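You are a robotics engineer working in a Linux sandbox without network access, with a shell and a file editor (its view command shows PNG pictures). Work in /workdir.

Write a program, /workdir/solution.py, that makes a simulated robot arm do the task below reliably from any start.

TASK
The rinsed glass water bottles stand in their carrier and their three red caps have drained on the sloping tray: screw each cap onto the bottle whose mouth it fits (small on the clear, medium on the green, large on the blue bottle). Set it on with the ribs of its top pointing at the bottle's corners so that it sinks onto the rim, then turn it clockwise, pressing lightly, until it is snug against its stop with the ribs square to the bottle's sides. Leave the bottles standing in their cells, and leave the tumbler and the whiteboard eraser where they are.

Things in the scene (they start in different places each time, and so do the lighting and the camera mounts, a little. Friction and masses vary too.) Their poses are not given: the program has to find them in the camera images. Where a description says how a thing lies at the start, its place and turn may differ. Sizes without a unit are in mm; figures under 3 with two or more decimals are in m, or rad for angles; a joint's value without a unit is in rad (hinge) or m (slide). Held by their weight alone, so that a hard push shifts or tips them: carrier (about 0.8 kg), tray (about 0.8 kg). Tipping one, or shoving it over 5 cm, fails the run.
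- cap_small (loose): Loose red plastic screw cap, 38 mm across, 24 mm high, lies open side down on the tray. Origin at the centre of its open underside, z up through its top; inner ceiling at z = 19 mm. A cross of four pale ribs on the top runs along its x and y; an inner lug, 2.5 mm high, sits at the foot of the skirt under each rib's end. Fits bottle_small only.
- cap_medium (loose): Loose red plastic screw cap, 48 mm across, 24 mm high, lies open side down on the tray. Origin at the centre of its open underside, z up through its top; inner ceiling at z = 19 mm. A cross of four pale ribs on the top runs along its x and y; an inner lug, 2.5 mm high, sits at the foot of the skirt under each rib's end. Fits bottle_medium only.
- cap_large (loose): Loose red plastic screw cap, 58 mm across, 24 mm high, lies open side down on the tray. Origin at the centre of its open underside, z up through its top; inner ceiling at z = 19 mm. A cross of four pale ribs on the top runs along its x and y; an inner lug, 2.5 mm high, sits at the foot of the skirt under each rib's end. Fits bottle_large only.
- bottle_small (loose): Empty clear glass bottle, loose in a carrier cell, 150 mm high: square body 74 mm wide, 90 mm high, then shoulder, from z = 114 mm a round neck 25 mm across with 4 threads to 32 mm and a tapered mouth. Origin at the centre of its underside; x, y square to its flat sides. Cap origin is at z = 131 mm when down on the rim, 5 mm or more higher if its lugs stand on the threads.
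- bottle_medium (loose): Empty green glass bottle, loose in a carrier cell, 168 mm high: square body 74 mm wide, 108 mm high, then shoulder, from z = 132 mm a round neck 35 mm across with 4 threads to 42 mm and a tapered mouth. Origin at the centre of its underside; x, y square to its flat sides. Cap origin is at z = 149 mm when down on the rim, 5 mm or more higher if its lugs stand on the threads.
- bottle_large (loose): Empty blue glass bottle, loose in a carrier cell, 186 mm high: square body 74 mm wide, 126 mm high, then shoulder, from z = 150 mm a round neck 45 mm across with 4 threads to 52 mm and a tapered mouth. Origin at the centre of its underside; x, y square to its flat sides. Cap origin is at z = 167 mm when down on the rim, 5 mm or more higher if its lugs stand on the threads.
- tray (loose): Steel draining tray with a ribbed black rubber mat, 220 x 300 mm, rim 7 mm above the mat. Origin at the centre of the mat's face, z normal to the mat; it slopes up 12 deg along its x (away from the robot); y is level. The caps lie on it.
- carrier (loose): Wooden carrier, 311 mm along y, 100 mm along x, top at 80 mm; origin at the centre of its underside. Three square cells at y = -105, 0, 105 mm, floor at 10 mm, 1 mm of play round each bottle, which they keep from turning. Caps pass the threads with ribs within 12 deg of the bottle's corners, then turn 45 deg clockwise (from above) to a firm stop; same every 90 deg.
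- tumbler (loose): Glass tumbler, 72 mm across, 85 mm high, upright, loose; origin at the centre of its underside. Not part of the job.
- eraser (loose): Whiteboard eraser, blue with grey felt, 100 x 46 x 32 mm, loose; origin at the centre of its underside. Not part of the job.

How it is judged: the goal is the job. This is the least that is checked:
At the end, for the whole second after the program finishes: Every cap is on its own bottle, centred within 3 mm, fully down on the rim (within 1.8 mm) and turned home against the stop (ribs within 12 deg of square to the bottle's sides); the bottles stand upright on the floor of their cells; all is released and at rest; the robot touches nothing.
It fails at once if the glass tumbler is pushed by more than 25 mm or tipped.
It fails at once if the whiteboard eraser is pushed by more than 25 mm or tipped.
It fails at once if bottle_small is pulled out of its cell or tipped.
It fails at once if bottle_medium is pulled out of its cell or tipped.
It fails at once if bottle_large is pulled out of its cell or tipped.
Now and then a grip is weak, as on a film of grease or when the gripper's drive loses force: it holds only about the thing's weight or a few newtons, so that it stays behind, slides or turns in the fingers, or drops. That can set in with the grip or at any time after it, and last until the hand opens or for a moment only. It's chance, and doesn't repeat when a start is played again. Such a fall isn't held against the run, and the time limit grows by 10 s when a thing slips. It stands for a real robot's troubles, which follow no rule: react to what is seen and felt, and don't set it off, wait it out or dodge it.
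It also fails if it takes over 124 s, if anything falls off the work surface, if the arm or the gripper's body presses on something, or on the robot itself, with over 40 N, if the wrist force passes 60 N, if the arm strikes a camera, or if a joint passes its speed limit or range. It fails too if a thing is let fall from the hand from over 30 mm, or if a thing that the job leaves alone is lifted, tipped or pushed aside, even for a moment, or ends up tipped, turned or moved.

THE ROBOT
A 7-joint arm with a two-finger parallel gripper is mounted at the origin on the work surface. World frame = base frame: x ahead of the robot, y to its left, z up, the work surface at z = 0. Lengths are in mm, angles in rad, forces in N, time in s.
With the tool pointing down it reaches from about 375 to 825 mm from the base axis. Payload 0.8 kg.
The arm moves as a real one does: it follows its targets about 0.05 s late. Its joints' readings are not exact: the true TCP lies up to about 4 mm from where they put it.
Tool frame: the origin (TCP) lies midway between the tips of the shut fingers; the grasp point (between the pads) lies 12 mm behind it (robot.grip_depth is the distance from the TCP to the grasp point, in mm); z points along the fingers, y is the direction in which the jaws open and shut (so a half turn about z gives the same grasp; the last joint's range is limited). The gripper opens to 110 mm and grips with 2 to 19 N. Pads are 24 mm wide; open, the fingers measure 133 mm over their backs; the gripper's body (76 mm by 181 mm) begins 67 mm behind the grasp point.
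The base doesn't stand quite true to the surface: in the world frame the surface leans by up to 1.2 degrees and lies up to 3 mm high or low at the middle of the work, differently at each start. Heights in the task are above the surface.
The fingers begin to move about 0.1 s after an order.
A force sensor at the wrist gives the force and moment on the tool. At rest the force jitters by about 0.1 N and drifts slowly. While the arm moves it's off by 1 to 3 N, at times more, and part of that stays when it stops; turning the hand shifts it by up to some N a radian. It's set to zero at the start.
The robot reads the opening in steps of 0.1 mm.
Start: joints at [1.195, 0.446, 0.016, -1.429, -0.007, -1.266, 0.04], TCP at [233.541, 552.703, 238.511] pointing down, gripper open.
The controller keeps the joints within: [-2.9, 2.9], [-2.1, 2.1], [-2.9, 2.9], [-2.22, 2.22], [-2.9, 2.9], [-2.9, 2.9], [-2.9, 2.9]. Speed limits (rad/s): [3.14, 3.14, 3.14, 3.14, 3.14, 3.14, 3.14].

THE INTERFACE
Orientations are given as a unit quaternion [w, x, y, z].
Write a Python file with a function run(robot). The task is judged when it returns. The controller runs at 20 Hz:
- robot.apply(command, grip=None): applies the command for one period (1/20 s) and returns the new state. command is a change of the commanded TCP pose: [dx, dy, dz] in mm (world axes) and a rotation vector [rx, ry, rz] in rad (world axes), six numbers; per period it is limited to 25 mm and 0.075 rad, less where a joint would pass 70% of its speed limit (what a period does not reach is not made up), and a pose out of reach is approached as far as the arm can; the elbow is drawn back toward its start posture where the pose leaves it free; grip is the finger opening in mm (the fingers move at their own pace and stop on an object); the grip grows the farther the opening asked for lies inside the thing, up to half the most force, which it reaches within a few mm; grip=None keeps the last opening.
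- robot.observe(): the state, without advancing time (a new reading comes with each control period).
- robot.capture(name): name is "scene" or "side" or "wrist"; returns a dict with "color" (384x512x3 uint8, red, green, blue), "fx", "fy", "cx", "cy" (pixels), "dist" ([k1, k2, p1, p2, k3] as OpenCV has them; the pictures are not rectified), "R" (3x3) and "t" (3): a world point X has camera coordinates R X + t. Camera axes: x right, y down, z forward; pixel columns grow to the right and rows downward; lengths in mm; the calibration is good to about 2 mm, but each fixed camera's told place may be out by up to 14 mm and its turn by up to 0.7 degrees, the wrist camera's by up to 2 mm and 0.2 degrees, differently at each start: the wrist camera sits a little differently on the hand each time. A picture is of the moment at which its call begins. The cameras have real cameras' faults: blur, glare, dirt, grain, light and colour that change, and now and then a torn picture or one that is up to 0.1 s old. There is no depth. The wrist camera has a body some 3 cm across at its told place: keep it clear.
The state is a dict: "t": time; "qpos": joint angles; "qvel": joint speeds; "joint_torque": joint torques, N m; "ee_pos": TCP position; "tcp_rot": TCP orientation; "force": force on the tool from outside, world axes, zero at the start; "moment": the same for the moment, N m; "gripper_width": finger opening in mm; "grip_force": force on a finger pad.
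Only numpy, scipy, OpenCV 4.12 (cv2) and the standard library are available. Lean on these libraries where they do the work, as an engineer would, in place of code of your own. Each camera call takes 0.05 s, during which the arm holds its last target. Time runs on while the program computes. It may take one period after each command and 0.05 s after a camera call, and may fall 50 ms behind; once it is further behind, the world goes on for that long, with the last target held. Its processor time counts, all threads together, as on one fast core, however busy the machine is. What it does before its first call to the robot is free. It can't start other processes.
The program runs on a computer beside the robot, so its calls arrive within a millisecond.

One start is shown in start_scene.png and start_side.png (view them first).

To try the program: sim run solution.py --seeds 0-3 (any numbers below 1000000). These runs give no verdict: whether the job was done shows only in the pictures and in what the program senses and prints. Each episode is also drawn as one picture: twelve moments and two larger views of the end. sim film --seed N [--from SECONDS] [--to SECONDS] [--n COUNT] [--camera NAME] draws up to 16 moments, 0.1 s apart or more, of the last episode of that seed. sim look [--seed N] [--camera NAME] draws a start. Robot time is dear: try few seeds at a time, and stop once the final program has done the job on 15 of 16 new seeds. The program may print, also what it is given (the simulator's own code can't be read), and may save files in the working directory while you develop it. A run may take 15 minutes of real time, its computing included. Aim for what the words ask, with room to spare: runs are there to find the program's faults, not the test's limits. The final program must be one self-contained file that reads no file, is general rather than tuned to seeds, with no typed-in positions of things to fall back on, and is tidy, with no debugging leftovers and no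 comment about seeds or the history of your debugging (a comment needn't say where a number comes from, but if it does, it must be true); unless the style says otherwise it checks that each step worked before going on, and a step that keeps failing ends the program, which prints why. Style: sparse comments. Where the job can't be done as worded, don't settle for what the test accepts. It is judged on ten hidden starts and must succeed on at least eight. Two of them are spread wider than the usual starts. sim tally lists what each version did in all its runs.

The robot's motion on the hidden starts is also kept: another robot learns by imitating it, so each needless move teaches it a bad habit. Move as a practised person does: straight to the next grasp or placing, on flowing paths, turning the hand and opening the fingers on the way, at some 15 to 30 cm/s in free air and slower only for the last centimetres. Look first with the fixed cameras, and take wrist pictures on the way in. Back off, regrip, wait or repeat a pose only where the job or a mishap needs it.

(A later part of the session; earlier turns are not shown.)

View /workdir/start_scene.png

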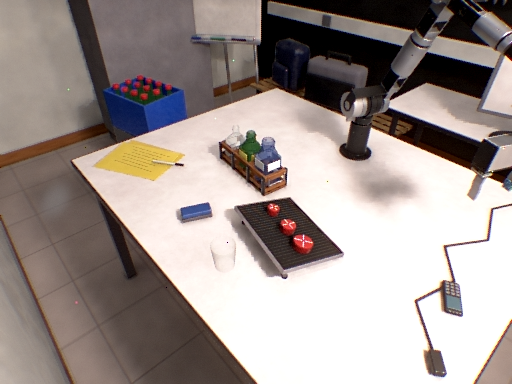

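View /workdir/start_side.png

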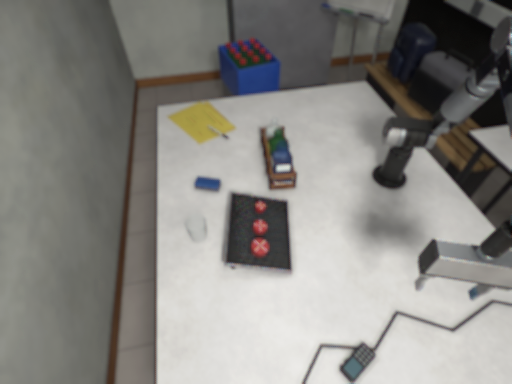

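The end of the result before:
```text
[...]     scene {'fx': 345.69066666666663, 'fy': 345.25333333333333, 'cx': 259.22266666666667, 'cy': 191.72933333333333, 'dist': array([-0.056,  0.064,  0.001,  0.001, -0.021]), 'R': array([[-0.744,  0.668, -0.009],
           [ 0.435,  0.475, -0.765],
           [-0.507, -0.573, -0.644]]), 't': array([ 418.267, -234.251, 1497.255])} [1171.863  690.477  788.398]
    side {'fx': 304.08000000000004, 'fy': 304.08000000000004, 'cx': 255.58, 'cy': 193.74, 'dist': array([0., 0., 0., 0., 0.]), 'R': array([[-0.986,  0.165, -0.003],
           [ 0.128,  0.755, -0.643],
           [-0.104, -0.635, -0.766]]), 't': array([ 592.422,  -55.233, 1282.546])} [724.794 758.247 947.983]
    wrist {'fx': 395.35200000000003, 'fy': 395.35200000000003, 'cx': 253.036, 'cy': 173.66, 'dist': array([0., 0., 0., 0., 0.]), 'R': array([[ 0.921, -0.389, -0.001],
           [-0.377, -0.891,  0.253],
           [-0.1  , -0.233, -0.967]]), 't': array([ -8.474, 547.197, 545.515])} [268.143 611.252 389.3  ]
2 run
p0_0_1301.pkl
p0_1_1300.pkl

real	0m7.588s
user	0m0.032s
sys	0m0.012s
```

```bash
cd /workdir; cat > v.py <<'E'
import pickle,glob,cv2,numpy as np
rows=[]
for f in sorted(glob.glob('d/p0_*')):
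    o=pickle.load(open(f,'rb'))
    r=[]
    for n in ['scene','side']:
        im=o[n][0]['color'][100:310,150:450,::-1]
        r.append(cv2.resize(im,None,fx=3,fy=3,interpolation=cv2.INTER_CUBIC))
    rows.append(np.hstack(r))
cv2.imwrite('m.png',np.vstack(rows))
E
python3 v.py
```

View /workdir/m.png

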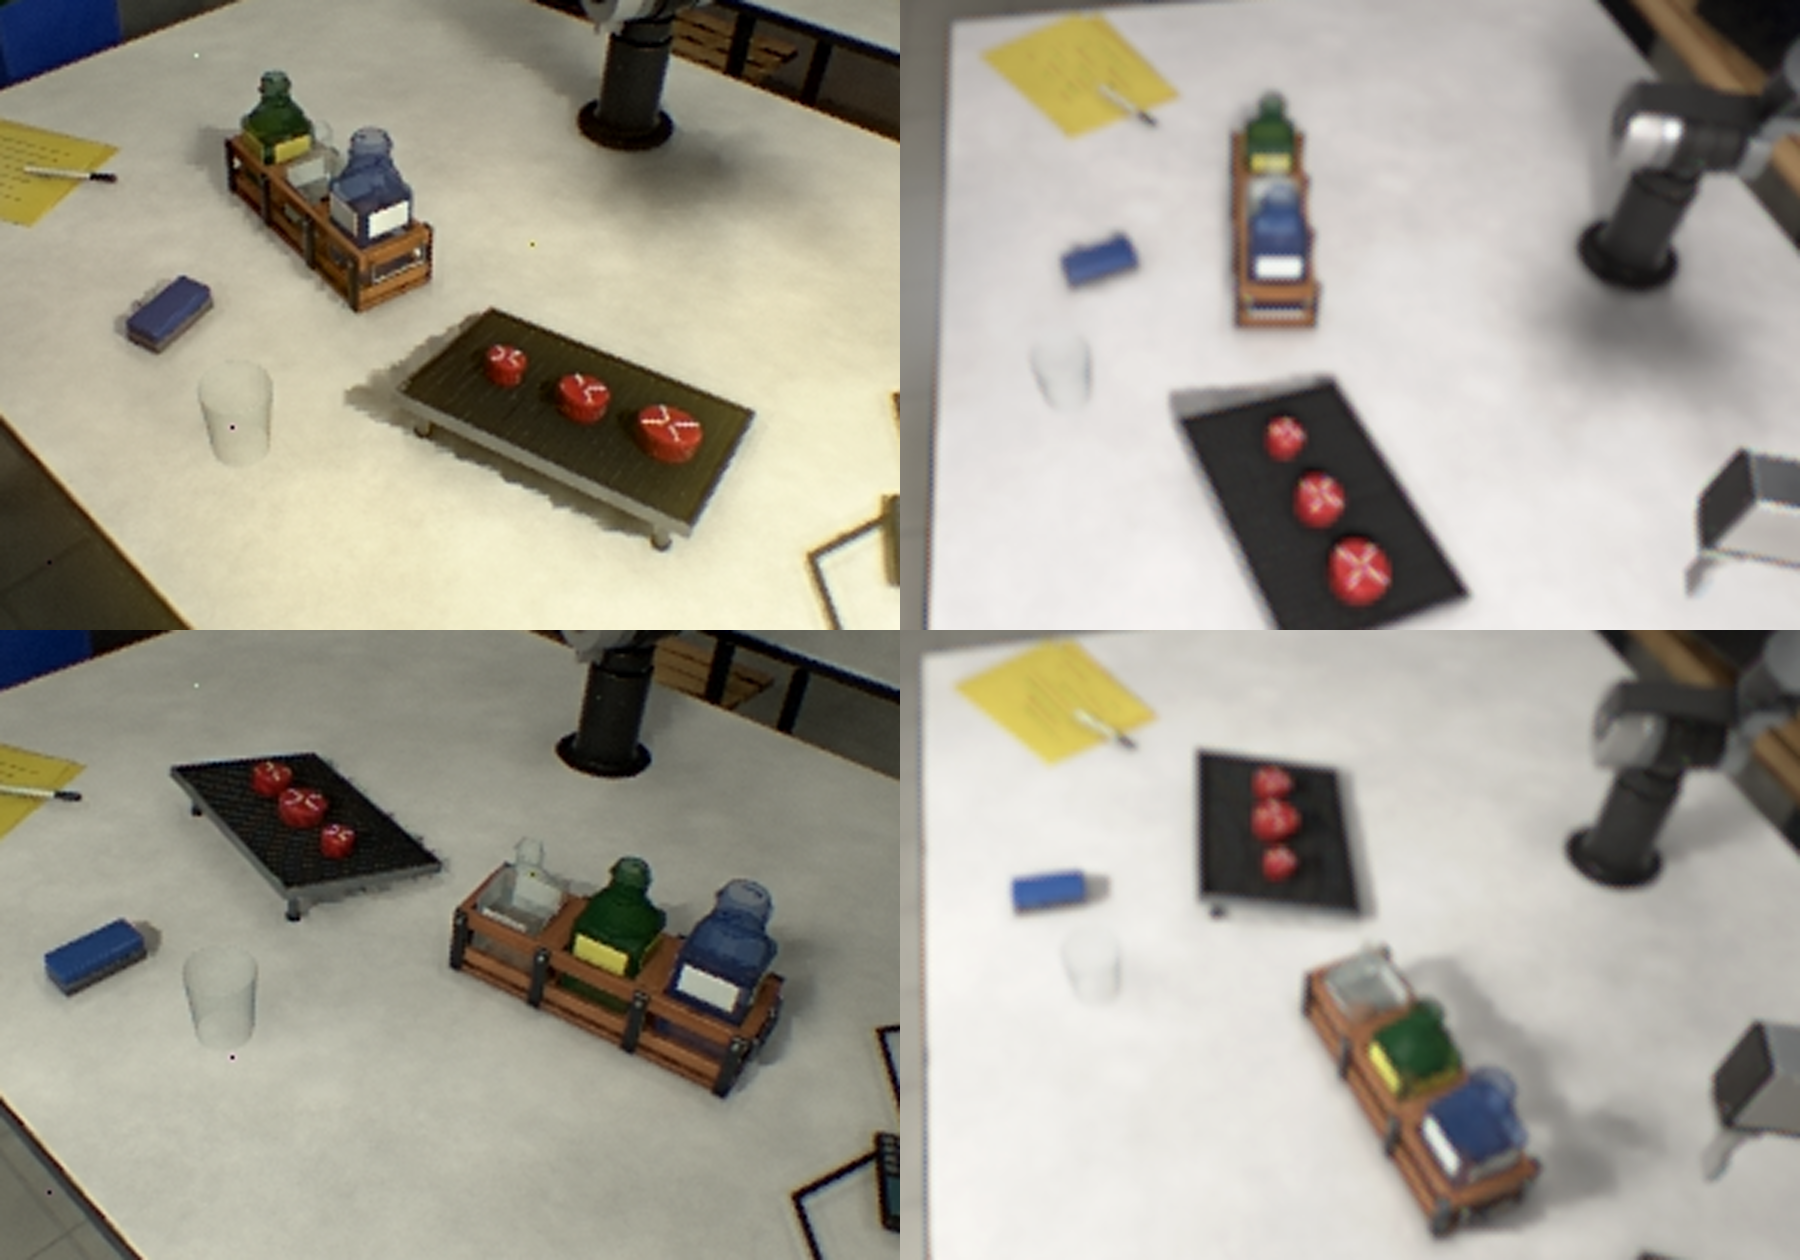

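```bash
cd /workdir; cat > p1.py <<'E'
import numpy as np,pickle,os,glob
from scipy.spatial.transform import Rotation as Rot
def rot(s): q=s['tcp_rot'];return Rot.from_quat([q[1],q[2],q[3],q[0]])
def down(y): return Rot.from_euler('z',y)*Rot.from_euler('x',np.pi)
def run(robot):
    s=robot.observe()
    out={'s':s,'w':[],'log':[]}
    for n in ['scene','side']:
        out[n]=[robot.capture(n) for _ in range(2)]
    p=s['ee_pos'].copy();R=rot(s)
    a0=np.arctan2(p[1],p[0]);r0=np.hypot(*p[:2]);z0=p[2]
    def go(P,Q):
        nonlocal p,R
        s=robot.apply(np.r_[P-p,(Q*R.inv()).as_rotvec()]);p,R=P,Q
        out['log'].append((s,p,R.as_quat()));return s
    def cap():
        s=robot.observe();c=robot.capture('wrist');c['s']=s;out['w'].append(c)
    angs=[a0,0.35,-0.35]
    for k in range(2):
        N=40
        for i in range(1,N+1):
            u=i/N;u=u*u*(3-2*u)
            a=angs[k]+(angs[k+1]-angs[k])*u
            v=u if k==0 else 1
            r=r0+(540-r0)*v;z=z0+(290-z0)*min(1,2*v)
            go(np.array([r*np.cos(a),r*np.sin(a),z]),down(a))
            if i%5==0: cap()
        for i in range(4): go(p,R)
        cap()
    pickle.dump(out,open('/workdir/d/p1_%d.pkl'%(os.getpid()),'wb'));print(os.getpid())
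E
time sim run p1.py --seeds 1-6; ls d
```

```text
seed 1: ran (6.8 s)
  peaks (forces smoothed over 0.04 s; joint_speed as a share of its limit): {'wrist_N': 2.93, 'joint_speed': 0.15}
  printed:
    1933
seed 2: ran (6.8 s)
  peaks (forces smoothed over 0.04 s; joint_speed as a share of its limit): {'wrist_N': 2.94, 'joint_speed': 0.15}
  printed:
    1934
seed 3: ran (6.8 s)
  peaks (forces smoothed over 0.04 s; joint_speed as a share of its limit): {'wrist_N': 2.94, 'joint_speed': 0.15}
  printed:
    1936
seed 4: ran (6.8 s)
  peaks (forces smoothed over 0.04 s; joint_speed as a share of its limit): {'wrist_N': 2.93, 'joint_speed': 0.15}
  printed:
    1935
seed 5: ran (6.8 s)
  peaks (forces smoothed over 0.04 s; joint_speed as a share of its limit): {'wrist_N': 2.94, 'joint_speed': 0.15}
  printed:
    5678
seed 6: ran (6.8 s)
  peaks (forces smoothed over 0.04 s; joint_speed as a share of its limit): {'wrist_N': 2.94, 'joint_speed': 0.15}
  printed:
    5712
seed 1 drawn, picture: /workdir/pics/film_8_1.png
seed 2 drawn, picture: /workdir/pics/film_8_2.png
seed 3 drawn, picture: /workdir/pics/film_8_3.png
seed 4 drawn, picture: /workdir/pics/film_8_4.png
seed 5 drawn, picture: /workdir/pics/film_8_5.png
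seed 6 drawn, picture: /workdir/pics/film_8_6.png
6 run
p0_0_1301.pkl
p0_1_1300.pkl
p1_1933.pkl
p1_1934.pkl
p1_1935.pkl
p1_1936.pkl
p1_5678.pkl
p1_5712.pkl

real	0m49.750s
user	0m0.054s
sys	0m0.004s
```

```bash
cd /workdir/d; mv p1_1933.pkl f1.pkl; mv p1_1934.pkl f2.pkl; mv p1_1936.pkl f3.pkl; mv p1_1935.pkl f4.pkl; mv p1_5678.pkl f5.pkl; mv p1_5712.pkl f6.pkl; cd ..; cat > v.py <<'E'
import pickle,glob,cv2,numpy as np
rows=[]
for k in range(1,7):
    o=pickle.load(open(f'd/f{k}.pkl','rb'))
    rows.append(np.hstack([o['w'][i]['color'][:,:,::-1] for i in (8,11,13,17)]))
cv2.imwrite('m.png',np.vstack(rows[:3]));cv2.imwrite('m2.png',np.vstack(rows[3:]))
np.set_printoptions(precision=2,suppress=True,linewidth=150)
for s,p,q in o['log'][:50]: print(round(s['t'],2),p,s['ee_pos']-p,s['force'],s['moment'])
E
python3 v.py
```

View /workdir/m.png

View /workdir/m2.png

```text
0.25 [234.11 551.95 237.96] [-0.8   0.44 -0.16] [-0.09  0.01 -0.15] [-0.  0.  0.]
0.3 [236.43 550.61 238.52] [-3.    1.86 -0.26] [-0.7  -0.03  0.16] [0.02 0.04 0.  ]
0.35 [240.18 548.41 239.44] [-5.47  3.49 -0.5 ] [0.15 0.52 0.31] [ 0.02  0.04 -0.01]
0.4 [245.27 545.37 240.69] [-7.46  4.89 -0.87] [-0.63  0.42 -0.09] [0.05 0.05 0.  ]
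0.45 [251.58 541.51 242.26] [-8.57  5.41 -1.25] [-0.33 -0.69  0.12] [0.04 0.04 0.01]
0.55 [259.   536.82 244.11] [-5.9   3.75 -1.02] [-0.47  1.39 -0.45] [0.03 0.07 0.  ]
0.6 [267.41 531.32 246.24] [-9.16  5.74 -1.86] [-0.23  1.24  0.09] [0.05 0.08 0.01]
0.65 [276.69 525.   248.63] [-10.     6.71  -2.02] [-0.35  0.7  -1.13] [0.03 0.05 0.  ]
0.7 [286.72 517.88 251.25] [-9.82  7.12 -1.92] [0.47 0.49 0.65] [0.02 0.03 0.  ]
0.75 [297.39 509.96 254.09] [-9.52  7.43 -1.85] [-1.5  -0.53  3.85] [ 0.01 -0.   -0.  ]
0.85 [308.55 501.25 257.12] [-5.66  5.31 -0.83] [-1.26  1.22  0.24] [ 0.09  0.1  -0.  ]
0.9 [320.09 491.77 260.33] [-10.79   9.14  -2.28] [-0.28  1.14 -0.59] [ 0.09  0.1  -0.  ]
0.95 [331.9  481.55 263.7 ] [-11.84  10.4   -2.72] [-0.83  3.56 -1.93] [0.03 0.05 0.  ]
1.0 [343.85 470.62 267.2 ] [-11.37  10.68  -2.71] [0.07 1.67 0.86] [0.02 0.01 0.  ]
1.05 [355.84 459.01 270.82] [-10.8   10.88  -2.63] [ 0.72  0.13 -0.68] [ 0.01 -0.01 -0.01]
1.15 [367.75 446.77 274.54] [-6.53  7.69 -1.35] [1.11 1.72 0.56] [0.11 0.1  0.01]
1.2 [379.49 433.97 278.34] [-11.61  12.83  -3.02] [0.1  2.12 1.03] [0.1  0.12 0.  ]
1.25 [390.97 420.66 282.19] [-12.09  14.04  -3.4 ] [ 3.69 -1.22  0.95] [ 0.04  0.02 -0.  ]
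1.3 [402.1  406.91 286.09] [-11.04  13.85  -3.24] [ 2.56  0.17 -0.68] [ 0.01 -0.01  0.01]
1.35 [412.8  392.81 290.  ] [-10.01  13.58  -3.02] [ 2.72  0.11 -0.15] [ 0.   -0.03 -0.  ]
1.45 [423.03 378.43 290.  ] [-5.58  9.68  2.01] [0.03 1.88 0.05] [ 0.1   0.11 -0.01]
1.5 [432.71 363.87 290.  ] [-8.62 16.43  3.  ] [-3.35 -0.03  0.02] [0.11 0.07 0.  ]
1.55 [441.81 349.23 290.  ] [-7.79 18.04  3.93] [ 2.97 -1.09  3.88] [0.05 0.   0.  ]
1.6 [450.29 334.6  290.  ] [-6.33 17.39  4.31] [-1.95 -2.07  2.07] [-0.02 -0.02  0.  ]
1.65 [458.14 320.08 290.  ] [-5.16 16.49  4.38] [-1.43 -0.28  0.98] [-0.03 -0.03  0.01]
1.75 [465.33 305.78 290.  ] [-2.28 11.33  4.16] [-1.    1.51 -0.62] [ 0.13  0.05 -0.  ]
1.8 [471.87 291.8  290.  ] [-4.81 16.7   3.49] [ 0.07  2.5  -0.34] [0.09 0.04 0.01]
1.85 [477.77 278.25 290.  ] [-4.63 16.86  3.17] [-0.87 -0.32  0.73] [ 0.02 -0.02  0.02]
1.9 [483.03 265.23 290.  ] [-3.63 15.42  3.15] [-0.73 -0.05 -0.27] [-0.03 -0.03  0.01]
1.95 [487.67 252.84 290.  ] [-2.69 14.04  3.23] [ 0.01 -0.52 -2.19] [-0.05 -0.03  0.01]
2.05 [491.74 241.19 290.  ] [-0.9   9.3   3.13] [-1.05  1.64 -0.19] [0.1  0.02 0.01]
2.1 [495.24 230.37 290.  ] [-2.21 13.13  2.55] [-0.78  1.5  -0.18] [0.06 0.01 0.02]
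2.15 [498.23 220.49 290.  ] [-2.08 12.57  2.19] [ 0.31  0.49 -0.15] [-0.02 -0.02  0.01]
2.2 [500.74 211.64 290.  ] [-1.45 10.77  2.11] [-0.01 -0.09 -2.68] [-0.04 -0.01 -0.01]
2.25 [502.79 203.91 290.  ] [-0.88  8.86  2.05] [ 0.06 -1.44 -0.05] [-0.05 -0.    0.  ]
2.35 [504.43 197.39 290.  ] [-0.19  4.82  1.7 ] [-0.19  1.28  0.17] [0.05 0.02 0.  ]
2.4 [505.67 192.17 290.  ] [-0.46  5.78  1.45] [ 0.37  0.46 -1.61] [-0.02 -0.02  0.01]
2.45 [506.56 188.33 290.  ] [-0.36  4.64  1.22] [-0.49 -0.82  0.11] [-0.03 -0.02  0.01]
2.5 [507.08 185.97 290.  ] [-0.09  2.71  1.09] [ 1.   -1.95  0.77] [-0.04 -0.03  0.02]
2.55 [507.26 185.16 290.  ] [0.38 0.1  1.1 ] [ 0.58 -1.02  0.97] [-0.05 -0.02  0.01]
2.65 [507.26 185.16 290.  ] [ 0.83 -2.13  1.21] [ 0.22 -0.66  0.4 ] [-0.03 -0.02  0.01]
2.7 [507.26 185.16 290.  ] [ 0.73 -1.52  1.1 ] [ 0.3   0.06 -0.  ] [-0.01 -0.01  0.01]
2.75 [507.26 185.16 290.  ] [ 0.52 -0.74  0.98] [ 0.21 -0.54 -0.19] [-0.01 -0.03  0.02]
2.8 [507.26 185.16 290.  ] [ 0.36 -0.17  0.89] [ 0.12 -0.65  0.05] [-0.02 -0.    0.02]
2.9 [507.5  184.51 290.  ] [-0.02  0.92  0.82] [ 0.02 -0.26 -0.24] [-0.   -0.    0.02]
2.95 [508.19 182.59 290.  ] [-0.44  2.19  0.79] [-0.32 -0.17 -0.5 ] [0.01 0.01 0.02]
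3.0 [509.31 179.46 290.  ] [-0.92  3.6   0.77] [-0.1  -0.1  -0.38] [ 0.02 -0.01  0.02]
3.05 [510.79 175.19 290.  ] [-1.29  4.77  0.76] [0.18 0.85 0.43] [ 0.02 -0.    0.01]
3.1 [512.6  169.83 290.  ] [-1.55  5.67  0.76] [0.66 1.17 0.16] [-0.01 -0.01  0.02]
3.2 [514.67 163.43 290.  ] [-1.35  5.33  0.77] [0.49 2.27 1.08] [0.1  0.01 0.01]
```

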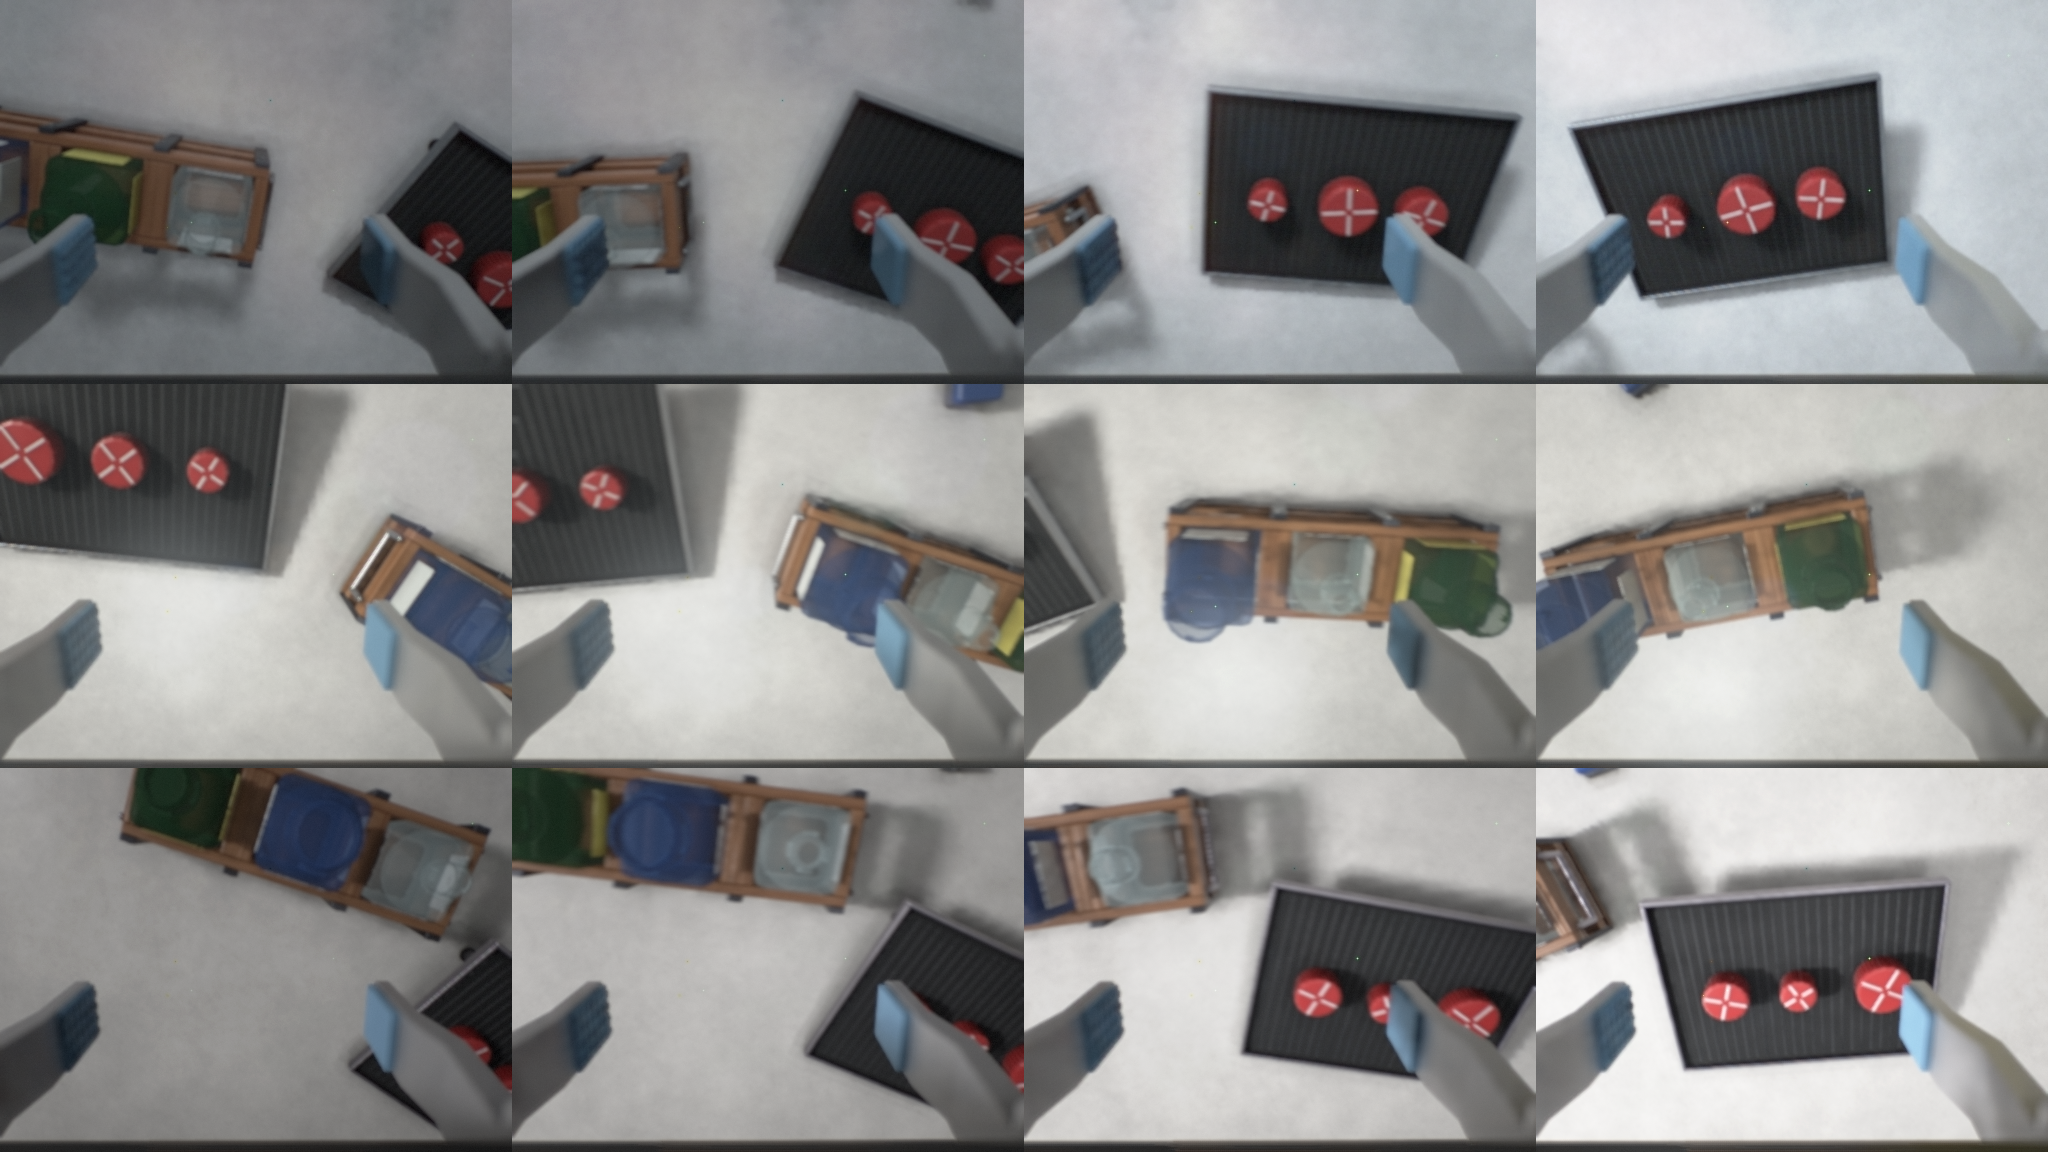

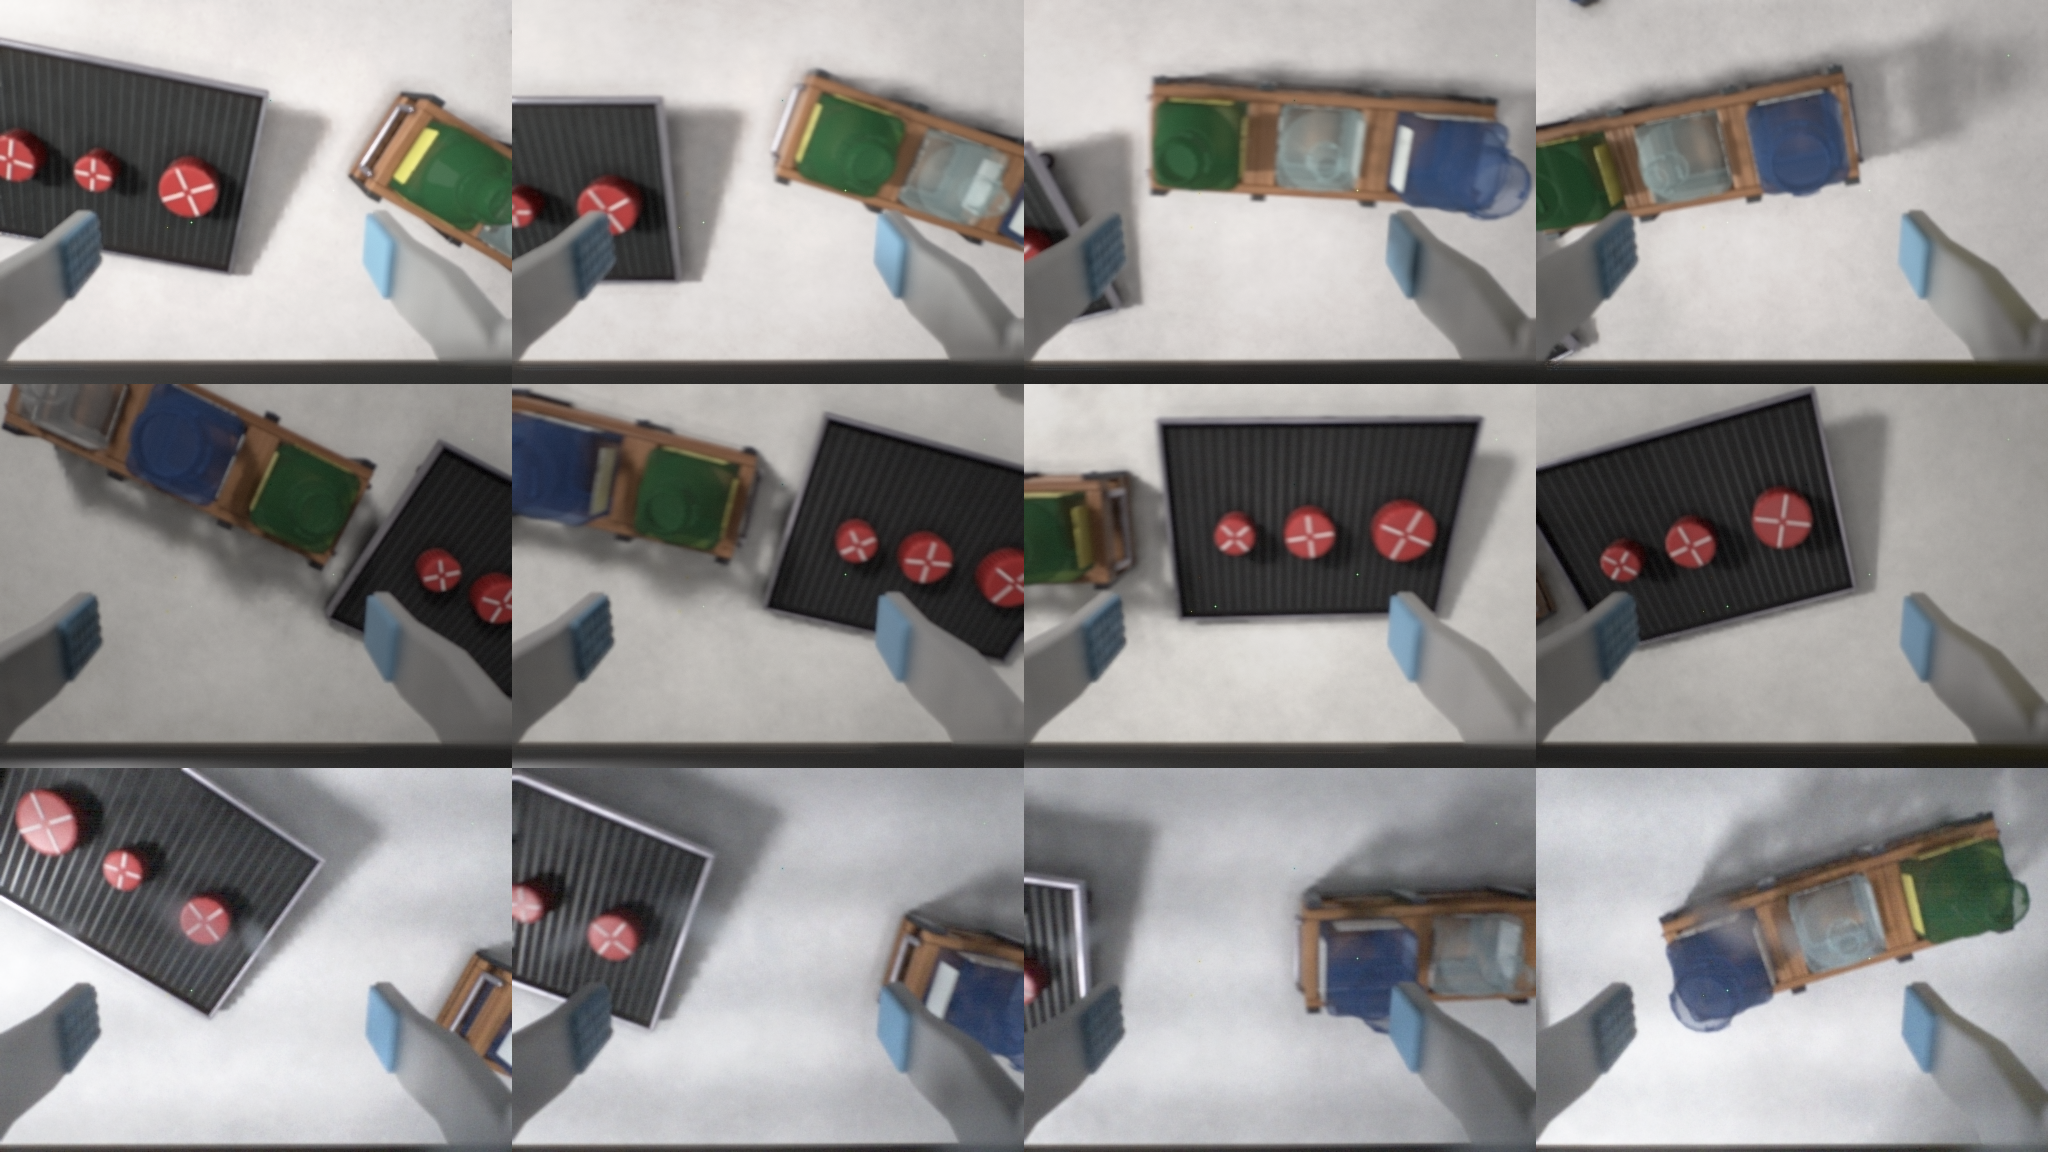

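```bash
cd /workdir; cat > v.py <<'E'
import pickle,glob,cv2,numpy as np
L=lambda k,i:pickle.load(open(f'd/f{k}.pkl','rb'))['w'][i]['color'][:,:,::-1]
z=lambda im:cv2.resize(im,None,fx=4,fy=4,interpolation=cv2.INTER_CUBIC)
cv2.imwrite('m.png',np.vstack([z(L(4,13)[60:230,100:512]),z(L(3,11)[0:170,0:412])]))
E
python3 v.py
```

View /workdir/m.png

View /workdir/pics/film_8_1.png

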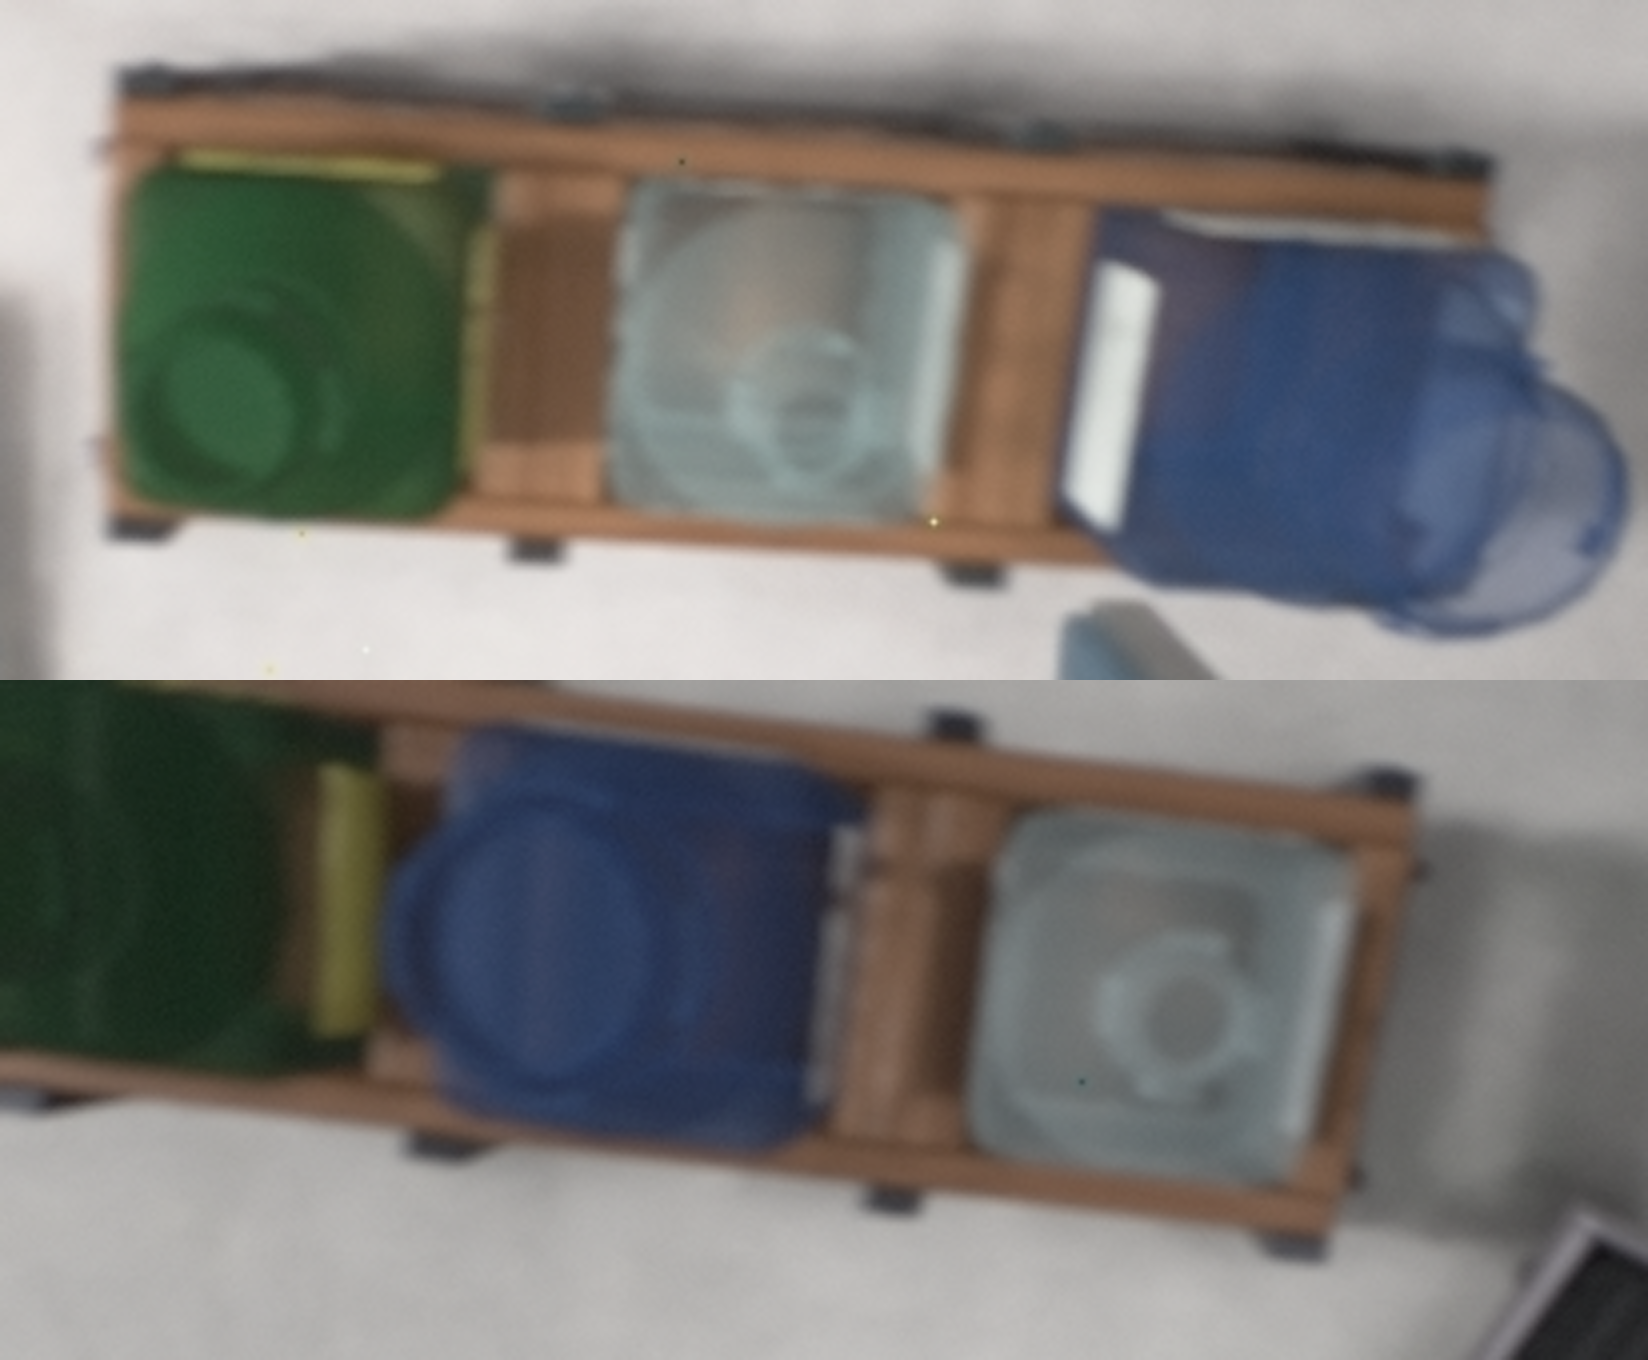

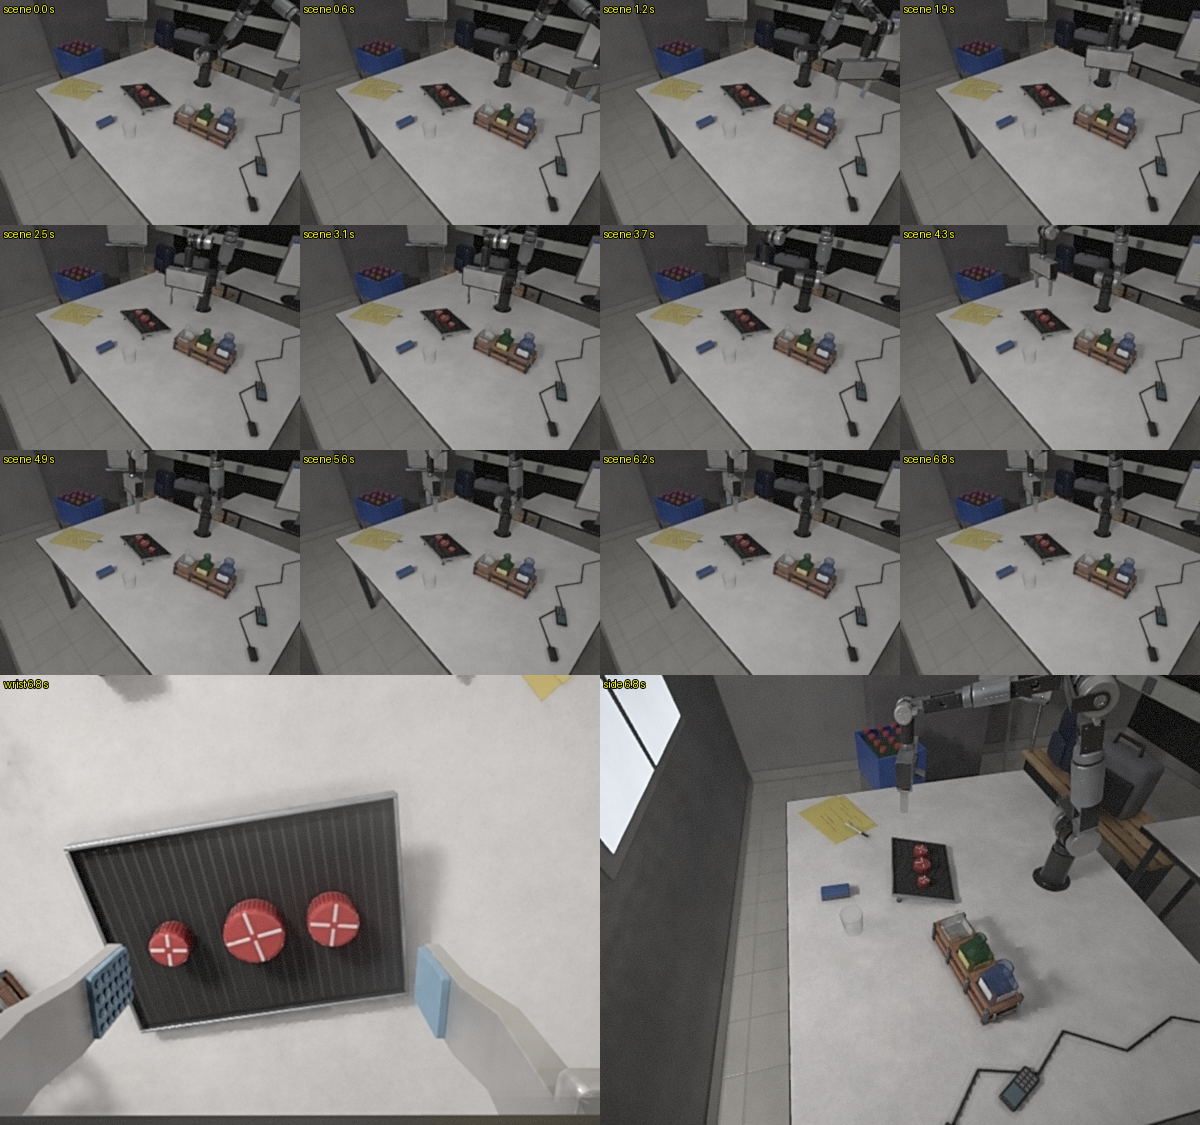

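```bash
cd /workdir; cat > v.py <<'E'
import pickle,glob,cv2,numpy as np
def feats(im):
    f=cv2.GaussianBlur(cv2.medianBlur(im,3),(0,0),0.8).astype(np.float32)
    s=f[::4,::4].reshape(-1,3);l=s.sum(1)
    w=np.median(s[l>np.percentile(l,60)],0)
    f=f/w
    r,g,b=cv2.split(f);S=r+g+b+0.15
    return (r-g)/S,(g-b)/S,(g-np.maximum(r,b))/S,(b-np.maximum(r,g))/S,(r-2*g+b)/S
rows=[]
for k in (1,2,3,5,6):
    o=pickle.load(open(f'd/f{k}.pkl','rb'))
    row=[]
    for im in (o['scene'][0]['color'],o['side'][0]['color'],o['w'][{1:8,2:13,3:11,5:8,6:17}[k]]['color']):
        a,bb,g,b,red=feats(im)
        v=np.dstack([b/0.2,g/0.2,a/0.4]).clip(0,1)*255
        row.append(v.astype(np.uint8))
    rows.append(np.hstack(row))
cv2.imwrite('m.png',np.vstack(rows))
E
python3 v.py
```

View /workdir/m.png

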